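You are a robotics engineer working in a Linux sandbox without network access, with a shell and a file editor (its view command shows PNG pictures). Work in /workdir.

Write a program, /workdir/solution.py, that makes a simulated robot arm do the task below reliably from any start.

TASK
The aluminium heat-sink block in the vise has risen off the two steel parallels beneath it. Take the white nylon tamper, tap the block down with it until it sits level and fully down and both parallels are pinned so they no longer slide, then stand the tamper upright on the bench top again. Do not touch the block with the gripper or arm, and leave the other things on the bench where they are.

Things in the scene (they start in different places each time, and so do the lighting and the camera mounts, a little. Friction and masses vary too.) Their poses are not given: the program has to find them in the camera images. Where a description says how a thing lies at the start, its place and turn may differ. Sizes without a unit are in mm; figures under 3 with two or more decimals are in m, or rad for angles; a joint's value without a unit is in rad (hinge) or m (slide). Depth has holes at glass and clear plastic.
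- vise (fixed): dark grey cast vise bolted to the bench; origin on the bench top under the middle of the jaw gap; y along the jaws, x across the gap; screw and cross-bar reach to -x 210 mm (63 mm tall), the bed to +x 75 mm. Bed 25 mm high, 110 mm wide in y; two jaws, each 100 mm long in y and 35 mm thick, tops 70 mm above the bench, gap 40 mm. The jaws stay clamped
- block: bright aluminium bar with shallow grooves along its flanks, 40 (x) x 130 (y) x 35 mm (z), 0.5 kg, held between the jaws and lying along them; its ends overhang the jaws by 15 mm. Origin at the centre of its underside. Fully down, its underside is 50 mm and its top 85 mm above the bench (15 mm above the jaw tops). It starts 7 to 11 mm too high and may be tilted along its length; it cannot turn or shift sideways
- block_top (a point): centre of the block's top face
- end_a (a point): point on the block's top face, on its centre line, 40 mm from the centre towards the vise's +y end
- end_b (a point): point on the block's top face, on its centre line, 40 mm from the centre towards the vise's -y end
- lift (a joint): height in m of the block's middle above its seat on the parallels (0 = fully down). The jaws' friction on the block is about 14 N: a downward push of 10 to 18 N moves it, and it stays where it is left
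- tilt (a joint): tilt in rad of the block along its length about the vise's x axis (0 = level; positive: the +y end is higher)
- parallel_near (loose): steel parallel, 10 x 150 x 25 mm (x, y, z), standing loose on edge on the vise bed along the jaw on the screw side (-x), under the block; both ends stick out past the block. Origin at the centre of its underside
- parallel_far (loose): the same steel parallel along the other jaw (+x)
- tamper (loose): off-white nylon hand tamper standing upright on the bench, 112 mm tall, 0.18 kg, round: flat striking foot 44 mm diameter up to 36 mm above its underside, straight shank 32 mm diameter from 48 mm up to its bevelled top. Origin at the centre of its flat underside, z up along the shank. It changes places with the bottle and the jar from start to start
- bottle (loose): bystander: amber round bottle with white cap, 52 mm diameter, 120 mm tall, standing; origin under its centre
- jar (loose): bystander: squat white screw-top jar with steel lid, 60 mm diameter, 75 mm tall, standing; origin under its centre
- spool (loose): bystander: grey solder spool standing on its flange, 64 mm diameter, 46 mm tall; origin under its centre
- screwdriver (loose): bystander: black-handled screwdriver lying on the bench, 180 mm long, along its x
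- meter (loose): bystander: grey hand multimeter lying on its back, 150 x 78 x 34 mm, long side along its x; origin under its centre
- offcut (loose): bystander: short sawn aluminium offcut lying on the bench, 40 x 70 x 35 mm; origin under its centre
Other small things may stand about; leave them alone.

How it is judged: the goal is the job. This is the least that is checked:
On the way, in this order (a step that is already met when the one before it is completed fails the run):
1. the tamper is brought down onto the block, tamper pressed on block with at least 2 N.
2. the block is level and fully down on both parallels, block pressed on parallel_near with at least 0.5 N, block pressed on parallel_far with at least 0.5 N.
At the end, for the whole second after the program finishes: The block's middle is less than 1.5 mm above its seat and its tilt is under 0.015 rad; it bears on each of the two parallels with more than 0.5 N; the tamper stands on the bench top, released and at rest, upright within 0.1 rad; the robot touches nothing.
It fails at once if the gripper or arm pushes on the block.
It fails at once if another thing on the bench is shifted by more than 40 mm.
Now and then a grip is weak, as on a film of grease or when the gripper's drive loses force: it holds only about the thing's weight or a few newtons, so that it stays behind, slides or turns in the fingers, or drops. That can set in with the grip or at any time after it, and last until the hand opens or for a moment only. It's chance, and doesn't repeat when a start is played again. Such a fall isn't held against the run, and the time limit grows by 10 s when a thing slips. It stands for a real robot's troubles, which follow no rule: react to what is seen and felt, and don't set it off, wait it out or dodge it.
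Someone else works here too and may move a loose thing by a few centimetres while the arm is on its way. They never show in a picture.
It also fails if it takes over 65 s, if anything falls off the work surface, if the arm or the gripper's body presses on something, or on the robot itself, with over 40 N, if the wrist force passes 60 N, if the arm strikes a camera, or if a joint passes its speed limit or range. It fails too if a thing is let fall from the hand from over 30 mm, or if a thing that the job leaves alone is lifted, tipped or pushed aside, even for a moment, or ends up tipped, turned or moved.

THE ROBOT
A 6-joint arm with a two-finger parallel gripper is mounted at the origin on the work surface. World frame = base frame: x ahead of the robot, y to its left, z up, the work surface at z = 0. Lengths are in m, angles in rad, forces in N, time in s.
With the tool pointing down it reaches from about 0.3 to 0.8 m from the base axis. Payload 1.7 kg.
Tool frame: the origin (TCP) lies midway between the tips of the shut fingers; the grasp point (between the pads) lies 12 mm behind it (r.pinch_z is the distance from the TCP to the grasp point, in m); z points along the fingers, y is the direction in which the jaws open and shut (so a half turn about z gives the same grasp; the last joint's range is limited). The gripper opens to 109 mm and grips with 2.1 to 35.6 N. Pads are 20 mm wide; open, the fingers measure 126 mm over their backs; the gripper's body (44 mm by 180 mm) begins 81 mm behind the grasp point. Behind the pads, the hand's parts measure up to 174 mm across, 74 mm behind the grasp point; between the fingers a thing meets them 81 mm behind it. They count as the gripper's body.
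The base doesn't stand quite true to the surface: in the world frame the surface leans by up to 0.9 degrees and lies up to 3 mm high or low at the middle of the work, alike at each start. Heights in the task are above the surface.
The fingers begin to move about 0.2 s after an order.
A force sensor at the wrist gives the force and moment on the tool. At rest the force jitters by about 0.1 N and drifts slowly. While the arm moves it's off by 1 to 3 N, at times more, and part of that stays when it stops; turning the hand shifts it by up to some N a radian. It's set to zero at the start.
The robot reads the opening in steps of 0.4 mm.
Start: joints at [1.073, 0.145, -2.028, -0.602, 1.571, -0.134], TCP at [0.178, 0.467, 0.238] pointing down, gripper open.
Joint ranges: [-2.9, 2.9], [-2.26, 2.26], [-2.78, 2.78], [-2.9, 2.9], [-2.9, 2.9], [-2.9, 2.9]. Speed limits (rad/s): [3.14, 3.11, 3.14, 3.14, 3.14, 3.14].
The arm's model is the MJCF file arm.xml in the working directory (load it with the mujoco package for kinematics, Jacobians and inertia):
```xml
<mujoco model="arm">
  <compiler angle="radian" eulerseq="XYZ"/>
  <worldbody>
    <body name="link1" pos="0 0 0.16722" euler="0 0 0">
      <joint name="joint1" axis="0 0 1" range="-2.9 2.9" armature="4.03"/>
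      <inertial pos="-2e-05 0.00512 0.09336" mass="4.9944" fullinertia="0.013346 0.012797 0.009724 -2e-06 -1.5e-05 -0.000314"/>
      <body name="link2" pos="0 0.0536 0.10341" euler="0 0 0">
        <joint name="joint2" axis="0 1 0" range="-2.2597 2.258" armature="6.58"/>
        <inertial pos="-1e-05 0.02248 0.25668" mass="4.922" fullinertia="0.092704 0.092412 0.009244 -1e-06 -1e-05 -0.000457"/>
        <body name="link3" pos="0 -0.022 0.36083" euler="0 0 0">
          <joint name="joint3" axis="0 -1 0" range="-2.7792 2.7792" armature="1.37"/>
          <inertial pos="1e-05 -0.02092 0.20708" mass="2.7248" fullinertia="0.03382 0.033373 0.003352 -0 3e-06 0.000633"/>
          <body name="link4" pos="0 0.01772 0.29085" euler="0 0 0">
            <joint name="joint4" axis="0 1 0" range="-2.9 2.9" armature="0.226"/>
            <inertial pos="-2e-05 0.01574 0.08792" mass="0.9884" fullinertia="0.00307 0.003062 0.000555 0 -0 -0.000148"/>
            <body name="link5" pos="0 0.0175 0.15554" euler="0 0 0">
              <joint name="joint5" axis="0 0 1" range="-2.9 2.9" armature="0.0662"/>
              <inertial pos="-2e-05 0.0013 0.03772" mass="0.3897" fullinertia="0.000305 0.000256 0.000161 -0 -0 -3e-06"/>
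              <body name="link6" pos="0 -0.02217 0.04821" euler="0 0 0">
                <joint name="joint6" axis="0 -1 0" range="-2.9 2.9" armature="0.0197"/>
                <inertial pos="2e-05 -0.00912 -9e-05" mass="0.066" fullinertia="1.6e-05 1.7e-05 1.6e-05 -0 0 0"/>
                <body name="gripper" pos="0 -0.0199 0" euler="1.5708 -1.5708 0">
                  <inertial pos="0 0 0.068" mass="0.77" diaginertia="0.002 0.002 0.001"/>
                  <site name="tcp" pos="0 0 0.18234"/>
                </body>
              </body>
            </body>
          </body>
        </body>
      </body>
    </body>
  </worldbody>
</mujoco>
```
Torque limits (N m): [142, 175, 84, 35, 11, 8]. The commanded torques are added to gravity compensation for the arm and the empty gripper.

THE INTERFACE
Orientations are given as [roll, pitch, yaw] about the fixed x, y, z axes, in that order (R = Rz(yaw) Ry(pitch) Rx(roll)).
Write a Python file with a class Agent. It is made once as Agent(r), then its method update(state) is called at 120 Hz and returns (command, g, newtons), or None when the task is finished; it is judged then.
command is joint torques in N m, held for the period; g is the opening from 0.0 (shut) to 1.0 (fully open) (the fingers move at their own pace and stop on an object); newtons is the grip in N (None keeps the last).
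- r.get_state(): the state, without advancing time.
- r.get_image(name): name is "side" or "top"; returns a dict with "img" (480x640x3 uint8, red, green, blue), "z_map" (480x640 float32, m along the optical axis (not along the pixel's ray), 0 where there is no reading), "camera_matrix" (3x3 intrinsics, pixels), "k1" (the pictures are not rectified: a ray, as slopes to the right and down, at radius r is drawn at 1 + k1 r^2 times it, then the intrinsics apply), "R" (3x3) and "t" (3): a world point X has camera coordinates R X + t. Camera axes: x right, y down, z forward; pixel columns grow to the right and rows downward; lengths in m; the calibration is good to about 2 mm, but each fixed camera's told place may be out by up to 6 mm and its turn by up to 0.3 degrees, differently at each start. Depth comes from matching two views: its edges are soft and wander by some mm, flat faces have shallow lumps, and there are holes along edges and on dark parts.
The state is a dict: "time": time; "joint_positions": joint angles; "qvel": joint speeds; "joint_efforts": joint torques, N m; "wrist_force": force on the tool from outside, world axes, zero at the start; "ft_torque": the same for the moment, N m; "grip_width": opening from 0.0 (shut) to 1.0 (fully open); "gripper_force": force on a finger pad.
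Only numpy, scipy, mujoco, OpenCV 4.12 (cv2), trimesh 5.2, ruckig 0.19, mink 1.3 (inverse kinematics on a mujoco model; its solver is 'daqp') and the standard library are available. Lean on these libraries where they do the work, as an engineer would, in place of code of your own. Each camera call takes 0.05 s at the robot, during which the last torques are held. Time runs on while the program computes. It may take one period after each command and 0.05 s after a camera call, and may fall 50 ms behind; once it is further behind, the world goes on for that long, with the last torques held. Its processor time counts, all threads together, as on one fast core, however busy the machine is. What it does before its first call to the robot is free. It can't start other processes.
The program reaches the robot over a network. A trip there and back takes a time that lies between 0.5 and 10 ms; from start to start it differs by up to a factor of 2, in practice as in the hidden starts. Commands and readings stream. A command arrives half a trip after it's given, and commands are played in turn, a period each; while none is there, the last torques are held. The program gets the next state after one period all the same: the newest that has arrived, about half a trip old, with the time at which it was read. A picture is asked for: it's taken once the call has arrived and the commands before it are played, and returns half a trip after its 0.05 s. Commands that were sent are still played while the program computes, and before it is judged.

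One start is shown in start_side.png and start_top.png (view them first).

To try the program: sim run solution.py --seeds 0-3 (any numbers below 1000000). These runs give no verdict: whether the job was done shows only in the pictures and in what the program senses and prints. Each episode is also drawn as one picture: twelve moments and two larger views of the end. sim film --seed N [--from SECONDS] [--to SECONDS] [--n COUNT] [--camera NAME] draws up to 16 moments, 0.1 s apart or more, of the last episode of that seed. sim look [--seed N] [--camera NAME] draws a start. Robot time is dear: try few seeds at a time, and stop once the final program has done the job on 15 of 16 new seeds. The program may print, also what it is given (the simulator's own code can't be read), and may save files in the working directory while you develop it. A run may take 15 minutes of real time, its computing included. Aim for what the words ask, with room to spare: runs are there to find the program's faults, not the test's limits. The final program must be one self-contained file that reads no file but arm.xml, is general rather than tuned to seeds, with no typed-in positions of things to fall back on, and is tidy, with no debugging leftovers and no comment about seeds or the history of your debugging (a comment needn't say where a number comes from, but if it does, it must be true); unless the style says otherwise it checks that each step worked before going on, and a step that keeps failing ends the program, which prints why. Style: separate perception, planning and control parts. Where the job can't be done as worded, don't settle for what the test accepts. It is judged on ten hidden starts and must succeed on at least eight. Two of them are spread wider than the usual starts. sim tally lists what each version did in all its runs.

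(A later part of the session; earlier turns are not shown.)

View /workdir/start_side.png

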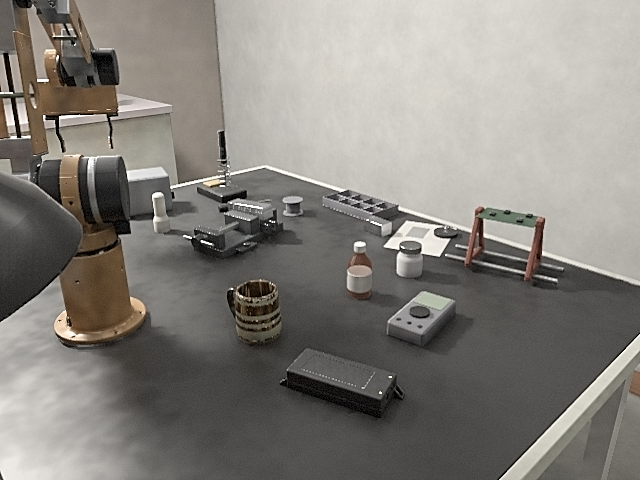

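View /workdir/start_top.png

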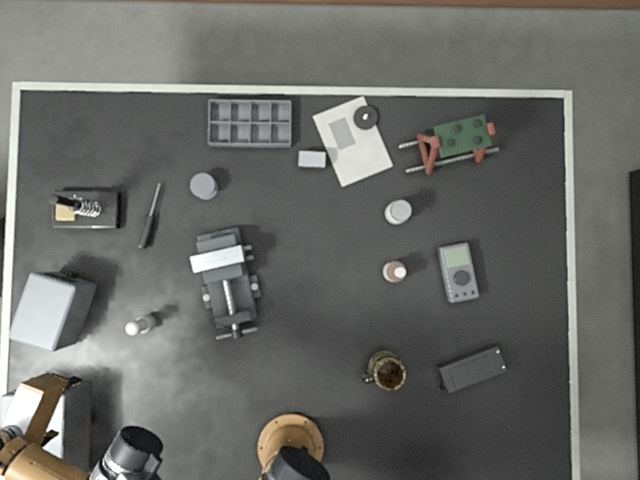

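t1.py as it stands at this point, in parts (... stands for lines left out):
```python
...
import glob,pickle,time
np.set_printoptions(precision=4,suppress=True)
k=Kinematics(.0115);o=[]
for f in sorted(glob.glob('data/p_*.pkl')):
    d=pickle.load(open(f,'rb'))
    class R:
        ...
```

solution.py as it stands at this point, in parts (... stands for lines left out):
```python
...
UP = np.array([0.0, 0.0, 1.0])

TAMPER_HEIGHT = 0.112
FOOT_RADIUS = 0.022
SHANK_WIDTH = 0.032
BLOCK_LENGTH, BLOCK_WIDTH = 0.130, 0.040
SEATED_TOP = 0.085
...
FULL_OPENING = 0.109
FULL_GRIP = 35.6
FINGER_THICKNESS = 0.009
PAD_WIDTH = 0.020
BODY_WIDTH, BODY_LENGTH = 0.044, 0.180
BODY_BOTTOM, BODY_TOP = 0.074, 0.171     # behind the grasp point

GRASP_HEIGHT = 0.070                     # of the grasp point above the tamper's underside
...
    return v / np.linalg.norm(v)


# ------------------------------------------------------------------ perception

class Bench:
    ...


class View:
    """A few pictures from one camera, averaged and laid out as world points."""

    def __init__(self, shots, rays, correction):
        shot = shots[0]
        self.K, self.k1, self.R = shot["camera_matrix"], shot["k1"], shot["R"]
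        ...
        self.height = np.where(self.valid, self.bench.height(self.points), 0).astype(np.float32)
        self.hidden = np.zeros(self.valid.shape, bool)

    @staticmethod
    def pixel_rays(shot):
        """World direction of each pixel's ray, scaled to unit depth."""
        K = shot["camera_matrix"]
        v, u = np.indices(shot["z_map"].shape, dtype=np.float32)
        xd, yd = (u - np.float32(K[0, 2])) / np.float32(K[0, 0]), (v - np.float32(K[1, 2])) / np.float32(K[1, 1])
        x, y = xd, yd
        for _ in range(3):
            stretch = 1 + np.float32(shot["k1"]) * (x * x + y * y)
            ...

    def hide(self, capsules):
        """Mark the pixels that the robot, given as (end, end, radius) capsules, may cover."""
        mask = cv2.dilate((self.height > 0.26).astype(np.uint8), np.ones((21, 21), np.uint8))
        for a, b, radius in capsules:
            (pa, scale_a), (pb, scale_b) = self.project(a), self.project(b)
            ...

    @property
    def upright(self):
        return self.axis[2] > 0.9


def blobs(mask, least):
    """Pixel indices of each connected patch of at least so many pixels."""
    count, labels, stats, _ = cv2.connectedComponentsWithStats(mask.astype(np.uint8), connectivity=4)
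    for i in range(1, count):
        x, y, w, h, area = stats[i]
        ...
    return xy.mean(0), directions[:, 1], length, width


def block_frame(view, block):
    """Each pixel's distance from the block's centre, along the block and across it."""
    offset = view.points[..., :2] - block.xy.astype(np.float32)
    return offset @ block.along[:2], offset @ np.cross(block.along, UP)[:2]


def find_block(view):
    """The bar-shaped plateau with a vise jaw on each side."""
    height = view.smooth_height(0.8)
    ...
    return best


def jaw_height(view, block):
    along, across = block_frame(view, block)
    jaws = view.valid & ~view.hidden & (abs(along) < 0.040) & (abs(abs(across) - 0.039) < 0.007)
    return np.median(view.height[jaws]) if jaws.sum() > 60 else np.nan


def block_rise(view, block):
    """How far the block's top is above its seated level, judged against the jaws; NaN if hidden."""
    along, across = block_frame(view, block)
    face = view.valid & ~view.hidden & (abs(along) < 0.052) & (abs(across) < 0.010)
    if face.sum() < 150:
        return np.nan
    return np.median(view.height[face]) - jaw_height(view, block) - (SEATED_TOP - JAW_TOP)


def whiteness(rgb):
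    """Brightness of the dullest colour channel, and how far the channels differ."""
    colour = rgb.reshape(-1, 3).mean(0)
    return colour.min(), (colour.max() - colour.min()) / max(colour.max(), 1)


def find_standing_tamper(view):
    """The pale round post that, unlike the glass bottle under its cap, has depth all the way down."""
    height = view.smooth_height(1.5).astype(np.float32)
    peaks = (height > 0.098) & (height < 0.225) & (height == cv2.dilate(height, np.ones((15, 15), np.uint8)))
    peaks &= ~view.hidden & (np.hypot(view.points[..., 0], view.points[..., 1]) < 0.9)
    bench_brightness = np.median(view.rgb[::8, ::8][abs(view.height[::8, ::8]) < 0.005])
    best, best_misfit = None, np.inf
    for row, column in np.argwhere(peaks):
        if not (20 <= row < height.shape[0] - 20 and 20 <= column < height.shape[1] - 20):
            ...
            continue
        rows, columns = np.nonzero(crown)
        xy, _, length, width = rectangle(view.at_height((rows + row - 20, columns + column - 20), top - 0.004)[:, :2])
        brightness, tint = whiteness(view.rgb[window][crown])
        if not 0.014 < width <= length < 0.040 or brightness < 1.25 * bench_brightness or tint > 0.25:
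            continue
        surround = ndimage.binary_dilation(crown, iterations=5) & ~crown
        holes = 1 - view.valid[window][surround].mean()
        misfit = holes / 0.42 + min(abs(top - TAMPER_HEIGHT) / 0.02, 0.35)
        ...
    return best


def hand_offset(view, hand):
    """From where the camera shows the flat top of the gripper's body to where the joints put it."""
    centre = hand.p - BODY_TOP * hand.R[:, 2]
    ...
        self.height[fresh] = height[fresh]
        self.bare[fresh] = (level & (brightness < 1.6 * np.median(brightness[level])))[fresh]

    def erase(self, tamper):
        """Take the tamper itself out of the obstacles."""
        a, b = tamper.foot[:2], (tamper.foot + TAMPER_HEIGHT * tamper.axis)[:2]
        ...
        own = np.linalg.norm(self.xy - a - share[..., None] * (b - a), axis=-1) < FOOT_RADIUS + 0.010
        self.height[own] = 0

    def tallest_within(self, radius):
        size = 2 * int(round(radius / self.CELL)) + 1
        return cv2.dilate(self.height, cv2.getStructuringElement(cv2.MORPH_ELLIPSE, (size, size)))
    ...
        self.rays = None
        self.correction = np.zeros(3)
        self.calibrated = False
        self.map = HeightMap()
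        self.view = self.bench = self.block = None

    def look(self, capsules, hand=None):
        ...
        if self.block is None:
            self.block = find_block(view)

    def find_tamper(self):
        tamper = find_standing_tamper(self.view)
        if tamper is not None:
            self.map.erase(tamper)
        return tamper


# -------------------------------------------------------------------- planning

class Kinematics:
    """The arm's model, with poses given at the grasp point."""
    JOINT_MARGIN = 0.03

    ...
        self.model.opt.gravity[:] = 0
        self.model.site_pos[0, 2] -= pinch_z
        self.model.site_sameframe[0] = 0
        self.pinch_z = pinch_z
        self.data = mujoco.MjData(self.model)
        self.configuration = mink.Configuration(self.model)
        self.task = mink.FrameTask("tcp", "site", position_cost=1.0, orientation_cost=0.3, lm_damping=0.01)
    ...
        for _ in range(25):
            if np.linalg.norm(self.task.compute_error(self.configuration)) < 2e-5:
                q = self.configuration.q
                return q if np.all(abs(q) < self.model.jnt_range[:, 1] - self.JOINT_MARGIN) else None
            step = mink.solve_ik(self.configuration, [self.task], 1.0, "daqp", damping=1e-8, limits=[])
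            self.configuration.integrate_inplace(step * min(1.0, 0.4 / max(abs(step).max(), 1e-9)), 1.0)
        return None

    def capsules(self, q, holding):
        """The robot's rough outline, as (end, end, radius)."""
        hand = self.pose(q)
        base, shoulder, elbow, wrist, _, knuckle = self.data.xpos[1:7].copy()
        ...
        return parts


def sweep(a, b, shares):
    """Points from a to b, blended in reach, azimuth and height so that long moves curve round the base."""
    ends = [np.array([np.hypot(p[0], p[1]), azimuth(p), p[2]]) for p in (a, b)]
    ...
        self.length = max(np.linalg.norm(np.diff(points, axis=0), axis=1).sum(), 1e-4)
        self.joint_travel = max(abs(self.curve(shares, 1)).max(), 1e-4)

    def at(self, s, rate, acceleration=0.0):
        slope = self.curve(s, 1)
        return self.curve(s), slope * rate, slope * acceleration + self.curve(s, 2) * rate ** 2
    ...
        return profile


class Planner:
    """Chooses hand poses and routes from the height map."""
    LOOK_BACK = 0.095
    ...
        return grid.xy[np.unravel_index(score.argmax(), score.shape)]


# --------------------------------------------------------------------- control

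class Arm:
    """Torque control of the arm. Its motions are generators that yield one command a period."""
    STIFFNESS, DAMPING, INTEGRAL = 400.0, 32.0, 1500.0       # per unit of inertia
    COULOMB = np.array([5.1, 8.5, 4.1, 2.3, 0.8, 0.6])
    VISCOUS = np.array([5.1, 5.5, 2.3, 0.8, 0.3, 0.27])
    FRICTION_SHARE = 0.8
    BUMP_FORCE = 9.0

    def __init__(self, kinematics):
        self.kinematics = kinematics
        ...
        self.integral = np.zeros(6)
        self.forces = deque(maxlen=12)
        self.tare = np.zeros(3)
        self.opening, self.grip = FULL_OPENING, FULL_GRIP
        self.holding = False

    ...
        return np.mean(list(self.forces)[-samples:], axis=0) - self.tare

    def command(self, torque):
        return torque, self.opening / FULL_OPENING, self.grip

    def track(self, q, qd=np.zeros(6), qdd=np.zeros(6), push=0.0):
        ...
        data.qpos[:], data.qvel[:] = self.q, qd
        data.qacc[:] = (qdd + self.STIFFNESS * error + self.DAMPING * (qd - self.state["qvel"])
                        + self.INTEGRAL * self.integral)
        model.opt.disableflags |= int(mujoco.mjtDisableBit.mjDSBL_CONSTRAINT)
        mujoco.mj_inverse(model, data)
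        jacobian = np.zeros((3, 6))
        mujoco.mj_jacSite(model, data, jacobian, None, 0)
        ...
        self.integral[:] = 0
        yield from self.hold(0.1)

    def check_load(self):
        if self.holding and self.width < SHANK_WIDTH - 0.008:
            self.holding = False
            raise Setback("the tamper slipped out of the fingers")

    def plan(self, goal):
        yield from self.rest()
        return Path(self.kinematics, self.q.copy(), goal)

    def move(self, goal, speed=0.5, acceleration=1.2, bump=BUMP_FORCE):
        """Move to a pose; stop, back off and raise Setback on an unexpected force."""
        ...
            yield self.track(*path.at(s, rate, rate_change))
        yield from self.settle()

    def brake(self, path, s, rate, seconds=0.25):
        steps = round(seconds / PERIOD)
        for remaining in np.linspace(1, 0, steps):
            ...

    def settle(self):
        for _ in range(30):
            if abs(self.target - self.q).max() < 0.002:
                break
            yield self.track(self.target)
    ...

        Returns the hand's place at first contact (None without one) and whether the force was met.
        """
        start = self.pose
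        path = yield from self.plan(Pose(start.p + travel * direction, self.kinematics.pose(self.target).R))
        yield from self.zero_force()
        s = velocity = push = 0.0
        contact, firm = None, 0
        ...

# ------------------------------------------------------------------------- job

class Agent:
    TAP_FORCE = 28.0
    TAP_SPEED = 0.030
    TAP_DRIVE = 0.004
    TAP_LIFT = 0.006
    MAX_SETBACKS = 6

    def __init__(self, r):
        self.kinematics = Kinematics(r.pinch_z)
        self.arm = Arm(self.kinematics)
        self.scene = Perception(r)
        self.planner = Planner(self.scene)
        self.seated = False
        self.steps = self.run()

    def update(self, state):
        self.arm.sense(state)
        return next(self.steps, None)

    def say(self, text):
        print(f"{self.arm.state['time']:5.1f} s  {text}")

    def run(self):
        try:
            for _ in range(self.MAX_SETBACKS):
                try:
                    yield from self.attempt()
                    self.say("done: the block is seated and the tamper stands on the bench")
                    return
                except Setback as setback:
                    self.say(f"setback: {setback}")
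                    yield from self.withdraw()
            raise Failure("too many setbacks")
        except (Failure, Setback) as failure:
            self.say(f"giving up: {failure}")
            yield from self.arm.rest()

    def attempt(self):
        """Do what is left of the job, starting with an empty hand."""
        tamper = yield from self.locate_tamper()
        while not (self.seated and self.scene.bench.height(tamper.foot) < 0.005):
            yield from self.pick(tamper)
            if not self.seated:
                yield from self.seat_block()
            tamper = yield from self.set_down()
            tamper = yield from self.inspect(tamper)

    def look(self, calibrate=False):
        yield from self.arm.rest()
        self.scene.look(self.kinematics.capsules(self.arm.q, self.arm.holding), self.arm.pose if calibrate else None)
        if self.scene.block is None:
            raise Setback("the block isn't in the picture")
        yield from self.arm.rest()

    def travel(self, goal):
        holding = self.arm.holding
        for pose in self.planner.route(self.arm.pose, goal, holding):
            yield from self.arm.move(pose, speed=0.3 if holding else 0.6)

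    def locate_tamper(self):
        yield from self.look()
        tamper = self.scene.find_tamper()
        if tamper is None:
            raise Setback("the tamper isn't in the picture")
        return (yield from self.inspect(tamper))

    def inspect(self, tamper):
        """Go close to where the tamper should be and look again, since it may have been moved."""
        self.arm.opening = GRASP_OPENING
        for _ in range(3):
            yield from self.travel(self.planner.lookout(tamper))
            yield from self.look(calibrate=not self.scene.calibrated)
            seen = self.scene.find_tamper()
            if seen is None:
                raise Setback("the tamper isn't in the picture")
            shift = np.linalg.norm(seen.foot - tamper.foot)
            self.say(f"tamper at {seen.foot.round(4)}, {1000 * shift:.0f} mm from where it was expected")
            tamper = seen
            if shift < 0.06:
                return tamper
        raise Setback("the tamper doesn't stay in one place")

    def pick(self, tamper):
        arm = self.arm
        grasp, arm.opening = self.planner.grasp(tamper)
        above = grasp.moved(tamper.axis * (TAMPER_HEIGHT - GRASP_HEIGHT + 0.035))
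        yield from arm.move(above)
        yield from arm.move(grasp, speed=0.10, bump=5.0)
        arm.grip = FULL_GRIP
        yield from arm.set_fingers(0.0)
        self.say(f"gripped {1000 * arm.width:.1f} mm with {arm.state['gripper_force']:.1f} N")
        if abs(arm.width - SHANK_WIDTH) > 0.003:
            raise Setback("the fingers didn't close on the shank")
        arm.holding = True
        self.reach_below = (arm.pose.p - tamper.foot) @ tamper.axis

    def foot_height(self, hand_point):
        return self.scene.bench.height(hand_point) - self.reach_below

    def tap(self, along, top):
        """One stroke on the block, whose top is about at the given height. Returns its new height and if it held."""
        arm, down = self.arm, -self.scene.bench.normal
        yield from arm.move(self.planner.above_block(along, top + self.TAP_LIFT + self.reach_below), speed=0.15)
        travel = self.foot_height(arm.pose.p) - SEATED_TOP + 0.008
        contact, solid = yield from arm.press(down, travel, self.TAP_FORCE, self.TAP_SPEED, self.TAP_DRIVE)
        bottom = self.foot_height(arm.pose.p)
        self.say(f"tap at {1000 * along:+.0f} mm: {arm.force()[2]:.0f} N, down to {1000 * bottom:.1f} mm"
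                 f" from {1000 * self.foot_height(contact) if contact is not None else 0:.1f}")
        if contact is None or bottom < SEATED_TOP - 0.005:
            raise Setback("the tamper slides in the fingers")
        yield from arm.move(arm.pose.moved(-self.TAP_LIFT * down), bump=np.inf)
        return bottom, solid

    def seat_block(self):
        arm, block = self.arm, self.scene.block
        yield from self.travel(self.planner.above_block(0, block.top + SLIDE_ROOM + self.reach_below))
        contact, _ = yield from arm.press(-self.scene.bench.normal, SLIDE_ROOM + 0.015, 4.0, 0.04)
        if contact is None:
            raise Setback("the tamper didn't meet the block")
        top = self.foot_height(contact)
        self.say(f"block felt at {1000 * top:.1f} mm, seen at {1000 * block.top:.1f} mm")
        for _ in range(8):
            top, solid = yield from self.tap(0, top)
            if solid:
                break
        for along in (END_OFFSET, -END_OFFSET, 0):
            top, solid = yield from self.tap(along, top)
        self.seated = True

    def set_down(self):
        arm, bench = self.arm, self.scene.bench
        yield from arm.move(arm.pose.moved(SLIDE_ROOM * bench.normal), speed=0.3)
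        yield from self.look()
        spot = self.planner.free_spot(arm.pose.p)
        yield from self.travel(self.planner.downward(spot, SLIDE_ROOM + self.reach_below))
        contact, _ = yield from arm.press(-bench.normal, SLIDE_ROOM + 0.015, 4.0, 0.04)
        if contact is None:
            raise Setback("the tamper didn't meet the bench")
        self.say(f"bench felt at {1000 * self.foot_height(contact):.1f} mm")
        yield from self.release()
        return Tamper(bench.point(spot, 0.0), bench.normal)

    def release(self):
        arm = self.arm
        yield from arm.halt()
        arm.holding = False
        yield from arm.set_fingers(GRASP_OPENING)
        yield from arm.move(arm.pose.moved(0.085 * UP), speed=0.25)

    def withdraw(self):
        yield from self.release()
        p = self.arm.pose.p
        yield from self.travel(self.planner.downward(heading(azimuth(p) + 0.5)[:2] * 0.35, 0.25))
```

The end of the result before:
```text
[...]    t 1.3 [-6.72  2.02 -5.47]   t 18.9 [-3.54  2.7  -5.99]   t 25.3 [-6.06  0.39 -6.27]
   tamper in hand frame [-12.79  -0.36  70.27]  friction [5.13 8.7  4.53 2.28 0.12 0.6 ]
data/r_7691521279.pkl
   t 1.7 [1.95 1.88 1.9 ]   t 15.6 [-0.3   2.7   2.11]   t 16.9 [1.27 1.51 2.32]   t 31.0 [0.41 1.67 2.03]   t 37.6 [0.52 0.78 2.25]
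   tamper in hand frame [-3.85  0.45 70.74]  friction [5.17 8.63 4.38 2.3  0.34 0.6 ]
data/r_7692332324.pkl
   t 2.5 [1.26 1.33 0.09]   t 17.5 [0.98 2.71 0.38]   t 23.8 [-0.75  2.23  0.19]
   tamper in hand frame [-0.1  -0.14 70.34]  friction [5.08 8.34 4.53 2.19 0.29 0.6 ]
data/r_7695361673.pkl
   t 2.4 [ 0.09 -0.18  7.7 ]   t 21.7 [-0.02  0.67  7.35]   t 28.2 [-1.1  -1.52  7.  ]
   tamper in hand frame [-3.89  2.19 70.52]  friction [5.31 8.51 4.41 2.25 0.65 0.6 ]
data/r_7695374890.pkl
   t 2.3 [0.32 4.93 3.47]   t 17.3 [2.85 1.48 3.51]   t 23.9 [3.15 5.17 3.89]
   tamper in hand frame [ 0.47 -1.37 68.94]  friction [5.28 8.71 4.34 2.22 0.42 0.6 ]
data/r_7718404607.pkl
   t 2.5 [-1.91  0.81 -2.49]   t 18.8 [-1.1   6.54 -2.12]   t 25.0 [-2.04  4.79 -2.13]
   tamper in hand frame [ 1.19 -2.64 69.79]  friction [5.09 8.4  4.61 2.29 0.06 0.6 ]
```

```bash
cd /workdir; cp solution.py v1_solution.bak; python - <<'E'
s=open('solution.py').read()
def rep(a,b):
    global s
    assert s.count(a)==1,(s.count(a),a)
    s=s.replace(a,b)
def cut(a,b,new):
    global s
    i=s.index(a);j=s.index(b,i) if b else len(s)
    s=s[:i]+new+s[j:]

rep("FOOT_RADIUS = 0.022\n","FOOT_RADIUS = 0.022\n")
rep("PAD_WIDTH = 0.020\n","PAD_WIDTH = 0.020\nTIP_REACH = 0.012                        # of the fingertips beyond the grasp point\n")
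rep("np.ones((21, 21), np.uint8)","np.ones((15, 15), np.uint8)")
rep("""    def __init__(self, shots, rays, correction):""","""    TALLEST_THING = 0.26

    def __init__(self, shots, rays, correction):""")
rep('''laid out as world points."""

    TALLEST''','''laid out as world points."""
    TALLEST''')
rep("(self.height > 0.26)","(self.height > self.TALLEST_THING)")
rep("""        xd, yd = (u - np.float32(K[0, 2])) / np.float32(K[0, 0]), (v - np.float32(K[1, 2])) / np.float32(K[1, 1])
""","""        xd, yd = (u - K[0, 2]) / K[0, 0], (v - K[1, 2]) / K[1, 1]
""")
rep("""        K = shot["camera_matrix"]
""","""        K = shot["camera_matrix"].astype(np.float32)
""")
rep("""        return self.axis[2] > 0.9
""","""        return self.axis[2] > 0.9

    @property
    def top(self):
        return self.foot + TAMPER_HEIGHT * self.axis
""")
cut("def block_frame","def find_block","")
cut("def jaw_height","def find_standing_tamper",'''def jaw_height(view, block):
    """Height of the two strips beside the block where the jaws should be."""
    offset = view.points[..., :2] - block.xy
    along, across = offset @ block.along[:2], offset @ np.cross(block.along, UP)[:2]
    jaws = view.valid & (abs(along) < 0.040) & (abs(abs(across) - 0.039) < 0.007)
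    return np.median(view.height[jaws]) if jaws.sum() > 60 else np.inf


def is_pale(view, rgb):
    """Whether these pixels are nearly colourless and clearly brighter than the bench."""
    bench = np.median(view.rgb[::8, ::8][(view.valid & (abs(view.height) < 0.005))[::8, ::8]])
    colour = rgb.mean(0)
    return colour.min() > 1.25 * bench and colour.min() > 0.75 * colour.max()


''')
rep("""    bench_brightness = np.median(view.rgb[::8, ::8][abs(view.height[::8, ::8]) < 0.005])
""","")
rep("""        brightness, tint = whiteness(view.rgb[window][crown])
        if not 0.014 < width <= length < 0.040 or brightness < 1.25 * bench_brightness or tint > 0.25:
""","""        if not (0.014 < width <= length < 0.040 and is_pale(view, view.rgb[window][crown])):
""")
rep("iterations=5) & ~crown","iterations=5) & ~crown & ~view.hidden[window]")
rep("def hand_offset(",'''def find_fallen_tamper(view, background):
    """A pale, tamper-sized rod that rises above the background heights; its foot is the wider end."""
    rise = view.smooth_height(0.8) - background.tallest_within(0.005)[background.cells(view.points)]
    fresh = view.valid & ~view.hidden & (rise > 0.014) & (view.height > 0.014)
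    fresh = cv2.morphologyEx(fresh.astype(np.uint8), cv2.MORPH_CLOSE, np.ones((3, 3), np.uint8))
    for pixels in sorted(blobs(fresh, 250), key=lambda pixels: -len(pixels[0])):
        heights = view.height[pixels]
        xy = view.at_height(pixels, np.median(heights))[:, :2]
        centre, along, length, width = rectangle(xy)
        if not (0.080 < length < 0.140 and 0.022 < width < 0.055 and is_pale(view, view.rgb[pixels])):
            continue
        s = (xy - centre) @ along
        middle = np.percentile(s, [2, 98]).mean()
        centre, s = centre + middle * along, s - middle
        if (abs(s - 0.032) < 0.014).sum() > (abs(s + 0.032) < 0.014).sum():
            along, s = -along, -s
        on_axis = []
        for station, radius in ((-0.032, FOOT_RADIUS), (0.032, SHANK_WIDTH / 2)):
            ring = abs(s - station) < 0.010
            on_axis.append(view.bench.point(xy[ring].mean(0), np.percentile(heights[ring], 85) - radius))
        axis = unit(on_axis[1] - on_axis[0])
        return Tamper(np.mean(on_axis, axis=0) - axis * TAMPER_HEIGHT / 2, axis)
    return None


def hand_offset(''')
cut("    def erase(self","    def tallest_within",'''    def erase(self, tamper, background):
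        """Take the tamper itself out of the obstacles, putting back what was there before."""
        a, b = tamper.foot[:2], tamper.top[:2]
        share = np.clip((self.xy - a) @ (b - a) / max((b - a) @ (b - a), 1e-9), 0, 1)
        own = np.linalg.norm(self.xy - a - share[..., None] * (b - a), axis=-1) < FOOT_RADIUS + 0.012
        self.height[own] = np.minimum(self.height, background.height)[own]

''')
rep("""        self.map = HeightMap()
""","""        self.map, self.background = HeightMap(), HeightMap()
""")
cut("    def find_tamper(self)","# ------------------------------------------------------------------"+"-- planning",'''    def find_tamper(self):
        tamper = find_standing_tamper(self.view)
        if tamper is None and self.background.height.any():
            tamper = find_fallen_tamper(self.view, self.background)
        if tamper is not None:
            self.map.erase(tamper, self.background)
            self.background.height = self.map.height.copy()
        return tamper


''')
rep("""        self.pinch_z = pinch_z
""","""        self.model.opt.disableflags |= int(mujoco.mjtDisableBit.mjDSBL_CONSTRAINT)
        self.limits = self.model.jnt_range[:, 1] - self.JOINT_MARGIN
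""")
rep("        model.opt.disableflags |= int(mujoco.mjtDisableBit.mjDSBL_CONSTRAINT)\n        mujoco.mj_inverse","        mujoco.mj_inverse")
rep("np.all(abs(q) < self.model.jnt_range[:, 1] - self.JOINT_MARGIN)","np.all(abs(q) < self.limits)")
rep("""    def capsules(self, q, holding):
        \"\"\"The robot's rough outline, as (end, end, radius).\"\"\"""","""    def posture(self, p, forearm=np.pi / 2, roll=np.pi / 2):
        \"\"\"Elbow-up joint angles from which to solve for a hand near p; forearm is link 4's angle from upright.\"\"\"
        return np.array([azimuth(p), 0.4, -1.9, forearm - 2.3, roll, 0.0])

    def capsules(self, q, holding=False):
        \"\"\"The robot's rough outline, as (end, end, radius).\"\"\"""")
rep("    def posture(self, p,","    @staticmethod\n    def posture(p,")
cut("def sweep(","    def at(self, s",'''def sweep(a, b, shares, bulge=0.0):
    """Points from a to b that curve round the base, bowed sideways by bulge, and their azimuths."""
    ends = [np.array([np.hypot(p[0], p[1]), azimuth(p), p[2]]) for p in (a, b)]
    reach, angle, z = (ends[0] + np.outer(shares, ends[1] - ends[0])).T
    points = np.c_[reach * np.cos(angle), reach * np.sin(angle), z]
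    if bulge:
        points += np.outer(4 * shares * (1 - shares) * bulge, unit(np.cross(UP, b - a)))
    return points, angle


class Path:
    """A joint-space curve q(s), 0 <= s <= 1, through evenly spaced knots."""
    JOINT_SPEED = 1.8
    JOINT_ACCELERATION = 5.0

    def __init__(self, kinematics, knots):
        self.curve = CubicSpline(np.linspace(0, 1, len(knots)), knots)
        shares = np.linspace(0, 1, 12)
        points = [kinematics.pose(q).p for q in self.curve(shares)]
        self.length = max(np.linalg.norm(np.diff(points, axis=0), axis=1).sum(), 1e-4)
        self.joint_travel = max(abs(self.curve(shares, 1)).max(), 1e-4)

    @classmethod
    def to_pose(cls, kinematics, q, goal, bulge=0.0):
        """Sweep the hand from where q has it to the goal."""
        start = kinematics.pose(q)
        turn = Rotation.from_matrix(goal.R @ start.R.T).magnitude()
        shares = np.linspace(0, 1, 4 + int(np.linalg.norm(goal.p - start.p) / 0.05 + turn / 0.4))
        points, angles = sweep(start.p, goal.p, shares, bulge)
        swing = Rotation.from_rotvec(np.outer(angles, UP))
        turns = swing * Slerp([0, 1], swing[[0, -1]].inv() * Rotation.from_matrix([start.R, goal.R]))(shares)
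        knots = [q]
        for p, R in zip(points[1:], turns[1:].as_matrix()):
            knots.append(kinematics.solve(Pose(p, R), knots[-1]))
            if knots[-1] is None:
                raise Setback(f"{p.round(3)} is out of reach")
        return cls(kinematics, knots)

''')
cut("class Planner:","# --------------------------------------------------------------------- control",'''def gap_to_ray(a, b, origin, direction):
    """Least distance between the segment from a to b and a line of sight."""
    a, b = (p - origin - ((p - origin) @ direction) * direction for p in (a, b))
    share = np.clip(-a @ (b - a) / max((b - a) @ (b - a), 1e-12), 0, 1)
    return np.linalg.norm(a + share * (b - a))


class Planner:
    """Chooses hand poses and routes from the height map."""
    MARGIN = 0.020
    TURNING_HEIGHT = 0.27                # where the wrist can be swung about freely

    def __init__(self, kinematics, scene):
        self.kinematics = kinematics
        self.scene = scene

    def downward(self, xy, height, twist=0.0):
        """Hand square to the bench; at zero twist the jaws open across the line to the base."""
        bench = self.scene.bench
        z = -bench.normal
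        y = unit(np.cross(z, heading(azimuth(xy) + twist)))
        return Pose(bench.point(xy, height), np.c_[np.cross(y, z), y, z])

    def headroom(self, holding):
        """For each cell, the lowest grasp-point height at which the hand, turned any way, clears all."""
        grid = self.scene.map
        body = grid.tallest_within(BODY_LENGTH / 2 + self.MARGIN) - BODY_BOTTOM + self.MARGIN
        fingers = grid.tallest_within(GRASP_OPENING / 2 + FINGER_THICKNESS + self.MARGIN) + TIP_REACH + self.MARGIN
        load = grid.tallest_within(FOOT_RADIUS + self.MARGIN) + GRASP_HEIGHT + SLIDE_ROOM
        return np.maximum(np.maximum(body, fingers), load if holding else 0.0)

    def route(self, start, goal, holding):
        """(pose, bulge) legs that lead up, across and down; a load is steered round things rather than over them."""
        grid, bench = self.scene.map, self.scene.bench
        shares = np.linspace(0, 1, 80)
        bulge = self.detour(start.p, goal.p, shares) if holding else 0.0
        level = self.headroom(holding)[grid.cells(sweep(start.p, goal.p, shares, bulge)[0])].max()
        legs = []
        if bench.height(start.p) < level - 0.008:
            legs.append((Pose(bench.point(start.p, level), start.R), 0.0))
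        if bench.height(goal.p) < level - 0.008:
            return legs + [(Pose(bench.point(goal.p, level), goal.R), bulge), (goal, 0.0)]
        return legs + [(goal, bulge)]

    def detour(self, a, b, shares):
        """The sideways bow that best trades length against time spent over things, bystanders above all."""
        grid = self.scene.map
        near_block = np.linalg.norm(grid.xy - self.scene.block.xy, axis=-1) < 0.11
        toll = 1 + 2.0 * (grid.tallest_within(0.04) > 0.012) + 5.0 * ((grid.tallest_within(0.06) > 0.04) & ~near_block)

        def cost(bulge):
            points, _ = sweep(a, b, shares, bulge)
            reach = np.hypot(points[:, 0], points[:, 1])
            if bulge and not (0.36 < reach.min() and reach.max() < 0.74):
                return np.inf
            return np.linalg.norm(np.diff(points, axis=0), axis=1) @ toll[grid.cells(points[1:])]

        return min(np.linalg.norm((b - a)[:2]) * np.arange(-4, 5) / 10, key=cost)

    def lookout(self, tamper, margin):
        """The nearest pose above the tamper from which the arm leaves the camera's view of it free."""
        bench, grid = self.scene.bench, self.scene.map
        headroom = self.headroom(False)
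        targets = [tamper.top] if tamper.upright else [tamper.top, tamper.foot]
        centre = np.mean(targets, axis=0)
        sights = [(p, unit(self.scene.view.eye - p)) for p in targets]
        q = self.kinematics.posture(centre)
        for distance in np.arange(0.045, 0.22, 0.015):
            for angle in np.radians([180, 135, -135, 90, -90]):
                xy = (centre + distance * heading(azimuth(centre) + angle))[:2]
                if not 0.32 < np.linalg.norm(xy) < 0.76:
                    continue
                pose = self.downward(xy, max(bench.height(tamper.top) + 0.035, 0.145, headroom[grid.cells(xy)]))
                solution = self.kinematics.solve(pose, q)
                if solution is None:
                    continue
                q = solution
                if all(gap_to_ray(a, b, *sight) > radius + margin
                       for a, b, radius in self.kinematics.capsules(q) for sight in sights):
                    return pose
        raise Setback("there is no place to look at the tamper from")

    def parking(self, angle):
        """Joint angles with the hand high and drawn in, at this azimuth."""
        pose = self.downward(0.36 * heading(angle)[:2], self.TURNING_HEIGHT)
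        return self.kinematics.solve(pose, self.kinematics.posture(pose.p))

    def hand_clearance(self, pose, opening):
        """Least gap between the hand, on its way in along its own axis, and the things about it."""
        grid = self.scene.map
        near = (grid.height > 0.010) & (abs(grid.xy - pose.p[:2]).max(-1) < 0.16)
        tops = np.c_[grid.xy[near], grid.height[near] + pose.p[2] - self.scene.bench.height(pose.p)]
        x, y, z = ((tops - pose.p) @ pose.R).T

        def gap(half_x, half_y, front):
            sideways = np.hypot(np.maximum(abs(x) - half_x, 0), np.maximum(abs(y) - half_y, 0))
            return sideways[z < front + 0.010].min(initial=1.0)

        return min(gap(PAD_WIDTH / 2, opening / 2 + FINGER_THICKNESS, TIP_REACH),
                   gap(BODY_WIDTH / 2, BODY_LENGTH / 2, -BODY_BOTTOM))

    def roomiest(self, poses, penalties, openings):
        for opening in openings:
            gaps = np.array([self.hand_clearance(pose, opening) for pose in poses])
            best = np.argmax(np.minimum(gaps, 0.04) - penalties)
            if gaps[best] > 0.005:
                return poses[best], opening
        raise Setback("there is no room for the fingers beside the tamper")

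    def grasp_standing(self, tamper):
        """Grasp from above along the shank, and the opening to come down with."""
        height = self.scene.bench.height(tamper.foot) + GRASP_HEIGHT
        twists = np.radians(np.arange(-90, 91, 15))
        poses = [self.downward(tamper.foot, height, twist) for twist in twists]
        return self.roomiest(poses, 0.004 * abs(twists), (GRASP_OPENING, 0.055))

    def grasp_fallen(self, tamper):
        """Grasp from above across the shank, with the tool's -x axis up the shank, and the opening."""
        bench = self.scene.bench
        twist = (azimuth(-tamper.axis) - azimuth(tamper.foot + GRASP_HEIGHT * tamper.axis) + np.pi) % (2 * np.pi) - np.pi
        stations = np.array([0.080, 0.070, 0.090, 0.062, 0.097])
        poses = []
        for station in stations:
            p = tamper.foot + station * tamper.axis
            pose = self.downward(p, max(bench.height(p) + 0.002, 0.020), twist)
            q = self.kinematics.posture(p)
            twist_range = np.clip(twist, -2.65, 2.65)
            pose = self.downward(p, max(bench.height(p) + 0.002, 0.020), twist_range)
            pitch = Rotation.from_rotvec(-np.arcsin(tamper.axis @ bench.normal) * pose.R[:, 1])
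            poses.append(Pose(pose.p, pitch.as_matrix() @ pose.R))
        return self.roomiest(poses, 0.1 * abs(stations - stations[0]), (0.065, 0.055, 0.046))

    def above_block(self, along, height):
        """Hand over the block's centre line, jaws opening across the block."""
        block = self.scene.block
        xy = block.xy + along * block.along[:2]
        twist = (azimuth(block.along) - azimuth(xy)) % np.pi - np.pi / 2
        return self.downward(xy, height, twist)

    def free_spots(self, near):
        """Bare, roomy and easily reached places on the bench, the best and nearest to a point first."""
        grid = self.scene.map
        bare = cv2.morphologyEx(grid.bare.astype(np.uint8), cv2.MORPH_CLOSE, np.ones((2, 2), np.uint8)) > 0
        room = grid.distance_to(~bare | (grid.height > 0.010))
        reach = np.linalg.norm(grid.xy, axis=-1)
        score = np.minimum(room, 0.095) - 0.15 * np.linalg.norm(grid.xy - near[:2], axis=-1)
        score[(reach < 0.43) | (reach > 0.70) | (grid.xy[..., 0] < 0.2) | (room < 0.055)] = -np.inf
        while np.isfinite(score.max()):
            spot = grid.xy[np.unravel_index(score.argmax(), score.shape)]
            yield spot
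            score[np.linalg.norm(grid.xy - spot, axis=-1) < 0.04] = -np.inf
        raise Setback("there is no free spot on the bench")

    def sideways_set_down(self, near, height):
        """For a tamper held across the fingers: a level hand pose that stands it up, and joint angles high above it."""
        grid, bench = self.scene.map, self.scene.bench
        obstacles = grid.tallest_within(0.065)
        for spot in self.free_spots(near):
            for angle in np.radians([0, 30, -30, 55, -55, 180, 150, -150, 125, -125]):
                z = heading(azimuth(spot) + angle)
                pose = Pose(bench.point(spot, height), np.c_[-UP, np.cross(UP, z), z])
                outline = np.array([pose.p - behind * z + side * pose.R[:, 1] for behind, side in
                                    [(0.03, 0), (0.09, -0.05), (0.09, 0.05), (0.15, -0.05), (0.15, 0.05), (0.23, 0)]])
                if obstacles[grid.cells(outline)].max() > height - 0.05:
                    continue
                posture = self.kinematics.posture(spot, np.pi, np.pi / 2 if abs(angle) > np.pi / 2 else -np.pi / 2)
                low = self.kinematics.solve(pose.moved(-0.02 * UP), posture)
                high = None if low is None else self.kinematics.solve(Pose(bench.point(spot, 0.22), pose.R), low)
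                if high is not None and abs(high[5]) < 0.5:
                    return pose, high


''')
rep("""            pose = self.downward(p, max(bench.height(p) + 0.002, 0.020), twist)
            q = self.kinematics.posture(p)
            twist_range = np.clip(twist, -2.65, 2.65)
            pose = self.downward(p, max(bench.height(p) + 0.002, 0.020), twist_range)
""","""            pose = self.downward(p, max(bench.height(p) + 0.002, 0.020), twist)
""")
rep("""        twist = (azimuth(-tamper.axis) - azimuth(tamper.foot + GRASP_HEIGHT * tamper.axis) + np.pi) % (2 * np.pi) - np.pi
""","""        twist = (azimuth(tamper.axis) - azimuth(tamper.top)) % (2 * np.pi) - np.pi
        twist = np.clip(twist, -2.7, 2.7)
""")
rep("FRICTION_SHARE = 0.8","FRICTION_SHARE = 0.9")
rep("4.1, 2.3, 0.8, 0.6]","4.1, 2.3, 0.6, 0.6]")
cut("    def check_load","    def brake",'''    @property
    def emptied(self):
        return self.holding and self.width < SHANK_WIDTH - 0.008

    def check_load(self):
        if self.emptied:
            self.holding = False
            raise Setback("the tamper slipped out of the fingers")

    def move(self, goal, bulge=0.0, **limits):
        """Move the hand to a pose."""
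        yield from self.rest()
        yield from self.follow(Path.to_pose(self.kinematics, self.q.copy(), goal, bulge), **limits)

    def swing(self, q, **limits):
        """Move straight in joint space. Turning the hand shifts the force reading, so the guard is coarse."""
        yield from self.rest()
        yield from self.follow(Path(self.kinematics, [self.q.copy(), q]), bump=18.0, **limits)

    def follow(self, path, speed=0.5, bump=BUMP_FORCE):
        """Run along a path; stop and raise Setback on an unexpected force or if the load is lost."""
        profile = path.timing(speed, self.ACCELERATION)
        self.tare = np.mean(self.forces, axis=0)
        for t in np.arange(PERIOD, profile.duration + PERIOD, PERIOD):
            (s,), (rate,), (rate_change,) = profile.at_time(min(t, profile.duration))
            if self.emptied:
                yield from self.brake(path, s, rate, 0.25)
                self.check_load()
            if np.linalg.norm(self.force(5)) > bump:
                yield from self.brake(path, s, rate, 0.05)
                raise Setback("the hand met something on its way")
            yield self.track(*path.at(s, rate, rate_change))
        yield from self.settle()

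''')
rep("rate, seconds=0.25)","rate, seconds)")
rep("    BUMP_FORCE = 9.0\n","    ACCELERATION = 1.2\n    BUMP_FORCE = 9.0\n")
rep("abs(self.target - self.q).max() < 0.002","abs(self.target - self.q).max() < 0.004")
rep("""        start = self.pose
        path = yield from self.plan(Pose(start.p + travel * direction, self.kinematics.pose(self.target).R))
""","""        yield from self.rest()
        path = Path.to_pose(self.kinematics, self.q.copy(), self.kinematics.pose(self.target).moved(travel * direction))
""")
cut("class Agent:",None,'''class Agent:
    TAP_FORCE = 28.0                     # well above what moves the block, well below the wrist's limit
    TAP_SPEED = 0.030
    TAP_DRIVE = 0.004                    # the most that one tap drives the block down
    TAP_LIFT = 0.006
    TOUCH_FORCE = 4.0
    HEIGHT_TOLERANCE = 0.005
    TILT_TOLERANCE = 0.012
    MAX_SETBACKS = 6

    def __init__(self, r):
        self.kinematics = Kinematics(r.pinch_z)
        self.arm = Arm(self.kinematics)
        self.scene = Perception(r)
        self.planner = Planner(self.kinematics, self.scene)
        self.seated = False
        self.crosswise = False           # the tamper is held across the fingers, not along them
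        self.foot_reach = GRASP_HEIGHT   # from the grasp point to the held tamper's underside
        self.steps = self.run()

    def update(self, state):
        self.arm.sense(state)
        return next(self.steps, None)

    def say(self, text):
        print(f"{self.arm.state['time']:5.1f} s  {text}")

    def run(self):
        try:
            for setbacks in range(self.MAX_SETBACKS):
                try:
                    if setbacks:
                        yield from self.recover()
                    yield from self.work()
                    self.say("done: the block is seated and the tamper stands on the bench")
                    return
                except Setback as setback:
                    self.say(f"setback: {setback}")
            raise Failure("too many setbacks")
        except Failure as failure:
            self.say(f"giving up: {failure}")
            yield from self.arm.rest()

    def work(self):
        """Do what is left of the job, starting with an empty hand."""
        yield from self.look()
        tamper = self.scene.find_tamper()
        if tamper is None:
            raise Setback("the tamper isn't in the picture")
        for _ in range(4):
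            tamper = yield from self.inspect(tamper)
            if self.seated and tamper.upright and self.scene.bench.height(tamper.foot) < 0.005:
                return
            yield from self.pick(tamper)
            if not (self.seated or self.crosswise):
                yield from self.seat_block()
            tamper = yield from self.set_down()
        raise Failure("the tamper doesn't stay standing on the bench")

    def recover(self):
        """Get the hand empty and out of the camera's way."""
        if self.scene.block is None:
            return
        if self.arm.holding:
            yield from self.set_down()
        else:
            yield from self.release()
        angle = azimuth(self.arm.pose.p)
        yield from self.park(-0.9 if angle > 0.8 else 0.9 if angle < -0.8 else np.copysign(1.1, -angle))

    def park(self, angle):
        yield from self.rise(self.planner.TURNING_HEIGHT - 0.05)
        yield from self.arm.swing(self.planner.parking(angle), speed=0.7)

    def rise(self, height):
        pose = self.arm.pose
        if self.scene.bench.height(pose.p) < height - 0.005:
            yield from self.arm.move(Pose(self.scene.bench.point(pose.p, height), pose.R), speed=0.3, bump=25.0)

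    def travel(self, goal):
        holding = self.arm.holding
        yield from self.arm.rest()
        for pose, bulge in self.planner.route(self.arm.pose, goal, holding):
            yield from self.arm.move(pose, bulge, speed=0.3 if holding else 0.6)

    def look(self, calibrate=False):
        yield from self.arm.rest()
        self.scene.look(self.kinematics.capsules(self.arm.q, self.arm.holding), self.arm.pose if calibrate else None)
        if self.scene.block is None:
            raise Setback("the block isn't in the picture")

    def inspect(self, tamper):
        """Look at the tamper from as close as possible, until it is seen where it was expected."""
        self.arm.opening = GRASP_OPENING
        margin = 0.033
        for _ in range(6):
            yield from self.arm.rest()
            yield from self.travel(self.planner.lookout(tamper, margin))
            yield from self.look(calibrate=not self.scene.calibrated)
            seen = self.scene.find_tamper()
            if seen is None:
                if margin > 0.05:
                    break
                margin = 0.075
                continue
            shift = max(np.linalg.norm(seen.top - tamper.top), np.linalg.norm(seen.foot - tamper.foot))
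            self.say(f"tamper {'stands' if seen.upright else 'lies'} at {(1000 * seen.foot).round()} mm, "
                     f"{1000 * shift:.0f} mm from where it was expected")
            if shift < (0.015 if seen.upright else 0.008):
                return seen
            tamper, margin = seen, 0.033
        raise Setback("the tamper can't be seen at rest from close by")

    def pick(self, tamper):
        arm, bench = self.arm, self.scene.bench
        self.crosswise = not tamper.upright
        grasp, arm.opening = (self.planner.grasp_fallen if self.crosswise else self.planner.grasp_standing)(tamper)
        approach = grasp.moved(-0.075 * grasp.R[:, 2])
        if self.crosswise:
            yield from self.rise(bench.height(approach.p))
            above = Pose(bench.point(approach.p, bench.height(arm.pose.p)), grasp.R)
            yield from arm.move(above)
        yield from arm.move(approach)
        yield from arm.move(grasp, speed=0.10, bump=5.0)
        yield from arm.set_fingers(0.0)
        if abs(arm.width - SHANK_WIDTH) > 0.003:
            raise Setback(f"the fingers closed to {1000 * arm.width:.0f} mm, not on the shank")
        arm.holding = True
        self.foot_reach = (arm.pose.p - tamper.foot) @ tamper.axis
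        self.say("tamper gripped")

    def foot_height(self, hand_point):
        return self.scene.bench.height(hand_point) - self.foot_reach

    def touch_down(self):
        """Lower the tamper from SLIDE_ROOM above a surface until it's felt; returns the surface's apparent height."""
        contact, _ = yield from self.arm.press(-self.scene.bench.normal, SLIDE_ROOM + 0.018, self.TOUCH_FORCE, 0.04)
        if contact is None:
            raise Setback("the tamper met nothing below it")
        return self.foot_height(contact)

    def let_go_to_regrip(self, reason):
        """The tamper stands on the block but has moved in the fingers: leave it there, to be taken afresh."""
        yield from self.arm.halt()
        self.arm.holding = False
        raise Setback(reason)

    def tap(self, along):
        """One stroke on the block, from and back to just above it. Returns the top's height and if it was solid."""
        arm, normal = self.arm, self.scene.bench.normal
        start = self.planner.above_block(along, self.scene.bench.height(arm.pose.p))
        if np.linalg.norm(start.p - arm.pose.p) > 0.004:
            yield from arm.move(start, speed=0.15)
        travel = self.foot_height(start.p) - SEATED_TOP + 2 * self.HEIGHT_TOLERANCE
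        contact, solid = yield from arm.press(-normal, travel, self.TAP_FORCE, self.TAP_SPEED, self.TAP_DRIVE)
        if contact is None:
            raise Setback("the tamper missed the block")
        top = self.foot_height(arm.pose.p)
        self.say(f"tap at {1000 * along:+3.0f} mm with {arm.force() @ normal:2.0f} N: "
                 f"top from {1000 * self.foot_height(contact):.1f} to {1000 * top:.1f} mm")
        if top < SEATED_TOP - self.HEIGHT_TOLERANCE:
            yield from self.let_go_to_regrip("the tamper has slid up in the fingers")
        yield from self.lift_off()
        return top, solid

    def lift_off(self):
        yield from self.arm.move(self.arm.pose.moved(self.TAP_LIFT * self.scene.bench.normal), bump=np.inf)

    def seat_block(self):
        """Tap the middle until it is solid, then prove both ends and the middle solid, level and at seated height."""
        block = self.scene.block
        yield from self.travel(self.planner.above_block(0, block.top + SLIDE_ROOM + self.foot_reach))
        top = yield from self.touch_down()
        if top > block.top + 0.008:
            yield from self.let_go_to_regrip("the tamper has slid down in the fingers")
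        yield from self.lift_off()
        for _ in range(2):
            for _ in range(6):
                _, solid = yield from self.tap(0)
                if solid:
                    break
            proofs = []
            for along in (END_OFFSET, -END_OFFSET, 0):
                proofs.append((yield from self.tap(along)))
            (end_a, end_b, middle), solid = zip(*proofs)
            tilt = abs(end_a - end_b) / (2 * END_OFFSET)
            if all(solid) and tilt < self.TILT_TOLERANCE and middle < SEATED_TOP + self.HEIGHT_TOLERANCE:
                self.seated = True
                self.say(f"block seated: top at {1000 * middle:.1f} mm, tilt {tilt:.3f} rad")
                return
        raise Setback("the block doesn't feel level and fully down")

    def set_down(self):
        """Stand the held tamper on a free spot of the bench and let go; returns where it should now be."""
        arm, planner, bench = self.arm, self.planner, self.scene.bench
        if self.crosswise:
            yield from self.rise(planner.TURNING_HEIGHT - 0.05)
            yield from arm.rest()
            pose, high = planner.sideways_set_down(arm.pose.p, self.foot_reach)
            yield from arm.swing(high, speed=0.3)
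            yield from arm.move(pose.moved(SLIDE_ROOM * UP), speed=0.3)
        else:
            yield from self.rise(bench.height(arm.pose.p) + SLIDE_ROOM)
            yield from self.look()
            pose = planner.downward(next(planner.free_spots(arm.pose.p)), self.foot_reach)
            yield from self.travel(pose.moved(SLIDE_ROOM * bench.normal))
        yield from self.touch_down()
        yield from self.release()
        self.say("tamper set down")
        if self.crosswise:
            yield from self.park(azimuth(pose.p))
        return Tamper(bench.point(pose.p, 0.0), bench.normal)

    def release(self):
        """Open the fingers and raise them clear of the tamper."""
        arm = self.arm
        yield from arm.halt()
        arm.holding = False
        yield from arm.set_fingers(arm.approach_opening)
        yield from self.rise(min(self.scene.bench.height(arm.pose.p) + 0.08, 0.30))
''')
rep("""        grasp, arm.opening = (self.planner.grasp_fallen if self.crosswise else self.planner.grasp_standing)(tamper)
""","""        plan = self.planner.grasp_fallen if self.crosswise else self.planner.grasp_standing
        grasp, self.opening = plan(tamper)
        arm.opening = self.opening
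""")
rep("""        arm.holding = True
        self.foot_reach""","""        arm.holding = True
        self.opening = GRASP_OPENING
        self.foot_reach""")
rep("arm.approach_opening","self.opening")
rep("""        self.steps = self.run()""","""        self.opening = GRASP_OPENING     # how far there is room to open the fingers
        self.steps = self.run()""")
rep("self.opening, self.grip = FULL_OPENING, FULL_GRIP","self.opening = FULL_OPENING")
rep("FULL_OPENING, self.grip","FULL_OPENING, FULL_GRIP")
open('solution.py','w').write(s)
E
cat > t1.py <<'E'
from solution import *
import glob,pickle,time
np.set_printoptions(precision=3,suppress=True,linewidth=160)
k=Kinematics(.0115);o=[]
for f in sorted(glob.glob('data/p_*.pkl')):
    d=pickle.load(open(f,'rb'))
    class R:
        n=0
        def get_image(s,n): s.n+=1;return d[['top','top2'][s.n%2]]
    q0=d['st']['joint_positions']
    s=Perception(R());s.look(k.capsules(q0,False));T=s.find_tamper()
    p=Planner(k,s);t=time.time();lk=p.lookout(T,.033);t1=time.time();g,_=p.grasp_standing(T)
    rt=p.route(g,p.above_block(0,.217),True);t2=time.time()
    print(T.foot,'look',lk.p-T.foot,round(t1-t,3),[(x.p,round(b,3)) for x,b in rt],round(t2-t1,3))
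    P,h=p.sideways_set_down(T.foot,.08);print('   side',P.p,P.R[:,2],h,round(time.time()-t2,3))
for a in np.radians([0,60,120,175,-175,-90]):
    ax=heading(a)*np.cos(.08)-UP*np.sin(.08);T=Tamper(np.array([.5,.22,.025]),ax);g,o=p.grasp_fallen(T)
    P=Path.to_pose(k,k.solve(p.downward([.4,.2],.15),k.posture([.4,.2])),g);print(round(a,2),g.R.T@ax,P.curve(1))
print(p.parking(1.1),p.parking(-1.1))
E
python t1.py
```

```text
[ 0.495 -0.196 -0.001] look [-0.098  0.039  0.147] 0.021 [(array([ 0.495, -0.196,  0.221]), 0.0), (array([0.599, 0.051, 0.217]), np.float64(-0.027))] 0.02
   side [ 0.593 -0.323  0.08 ] [ 0.112 -0.994  0.   ] [-0.308  0.938 -0.843  1.361 -0.421 -0.   ] 0.012
[ 0.41  -0.34   0.006] look [-0.07   0.058  0.147] 0.018 [(array([ 0.41, -0.34,  0.23]), 0.0), (array([ 0.607, -0.057,  0.222]), np.float64(0.034))] 0.02
   side [ 0.382 -0.223  0.085] [ 0.497 -0.868  0.   ] [-0.377  0.161 -2.158  0.822 -0.898 -0.   ] 0.006
[ 0.421 -0.22   0.003] look [-0.08   0.042  0.146] 0.019 [(array([ 0.421, -0.22 ,  0.224]), 0.0), (array([ 0.545, -0.014,  0.219]), np.float64(-0.024))] 0.019
   side [ 0.603 -0.188  0.083] [0.975 0.22  0.   ] [-0.682  0.591 -1.495  1.055 -2.474 -0.   ] 0.018
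[0.34  0.403 0.005] look [-0.081  0.068  0.146] 0.022 [(array([0.34 , 0.403, 0.227]), 0.0), (array([0.616, 0.116, 0.225]), np.float64(0.04))] 0.02
   side [0.318 0.297 0.086] [0.73  0.684 0.   ] [ 0.447  0.008 -2.331  0.803 -1.876 -0.   ] 0.005
[ 0.521  0.286 -0.002] look [-0.051  0.093  0.147] 0.021 [(array([0.521, 0.286, 0.22 ]), 0.0), (array([0.465, 0.174, 0.216]), np.float64(-0.012))] 0.019
   side [0.417 0.362 0.078] [ 0.97  -0.242  0.   ] [ 0.955  0.612 -1.478  1.051 -0.37  -0.   ] 0.005
[ 0.538 -0.25  -0.007] look [-0.096  0.045  0.146] 0.019 [(array([ 0.538, -0.25 ,  0.215]), 0.0), (array([0.54 , 0.218, 0.208]), np.float64(0.094))] 0.018
   side [ 0.427 -0.253  0.072] [ 0.491 -0.871  0.   ] [-0.409  0.31  -2.01   0.822 -0.923 -0.   ] 0.005
[ 0.434 -0.149 -0.003] look [-0.086  0.03   0.146] 0.018 [(array([ 0.434, -0.149,  0.219]), 0.0), (array([ 0.562, -0.019,  0.214]), np.float64(0.0))] 0.02
   side [ 0.432 -0.258  0.078] [ 0.488 -0.873  0.   ] [-0.415  0.314 -1.98   0.847 -0.925 -0.   ] 0.006
[ 0.663 -0.204  0.002] look [-0.115  0.036  0.146] 0.023 [(array([ 0.663, -0.204,  0.224]), 0.0), (array([ 0.452, -0.011,  0.216]), np.float64(-0.057))] 0.019
   side [ 0.623 -0.312  0.083] [ 0.145 -0.989  0.   ] [-0.282  1.021 -0.663  1.458 -0.428 -0.   ] 0.008
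0.0 [-0.997  0.079  0.   ] [ 0.249  0.888 -1.714 -0.953  1.588 -2.814]
1.05 [-0.999  0.036  0.   ] [ 0.391  0.87  -1.789 -1.028  1.518  2.522]
2.09 [-0.997  0.076  0.   ] [ 0.451  0.825 -2.066 -1.32   1.491  1.575]
3.05 [-0.999  0.049  0.   ] [ 0.366  0.842 -2.312 -1.65   1.525  0.501]
-3.05 [-1.     0.026  0.   ] [ 0.341  0.855 -2.368 -1.727  1.54   0.279]
-1.57 [-0.998 -0.06   0.   ] [ 0.112  0.813 -2.173 -1.424  1.65  -1.519]
[ 0.919 -0.297 -2.356 -0.485  1.562 -0.181] [-1.288 -0.314 -2.355 -0.481  1.573 -0.188]
```

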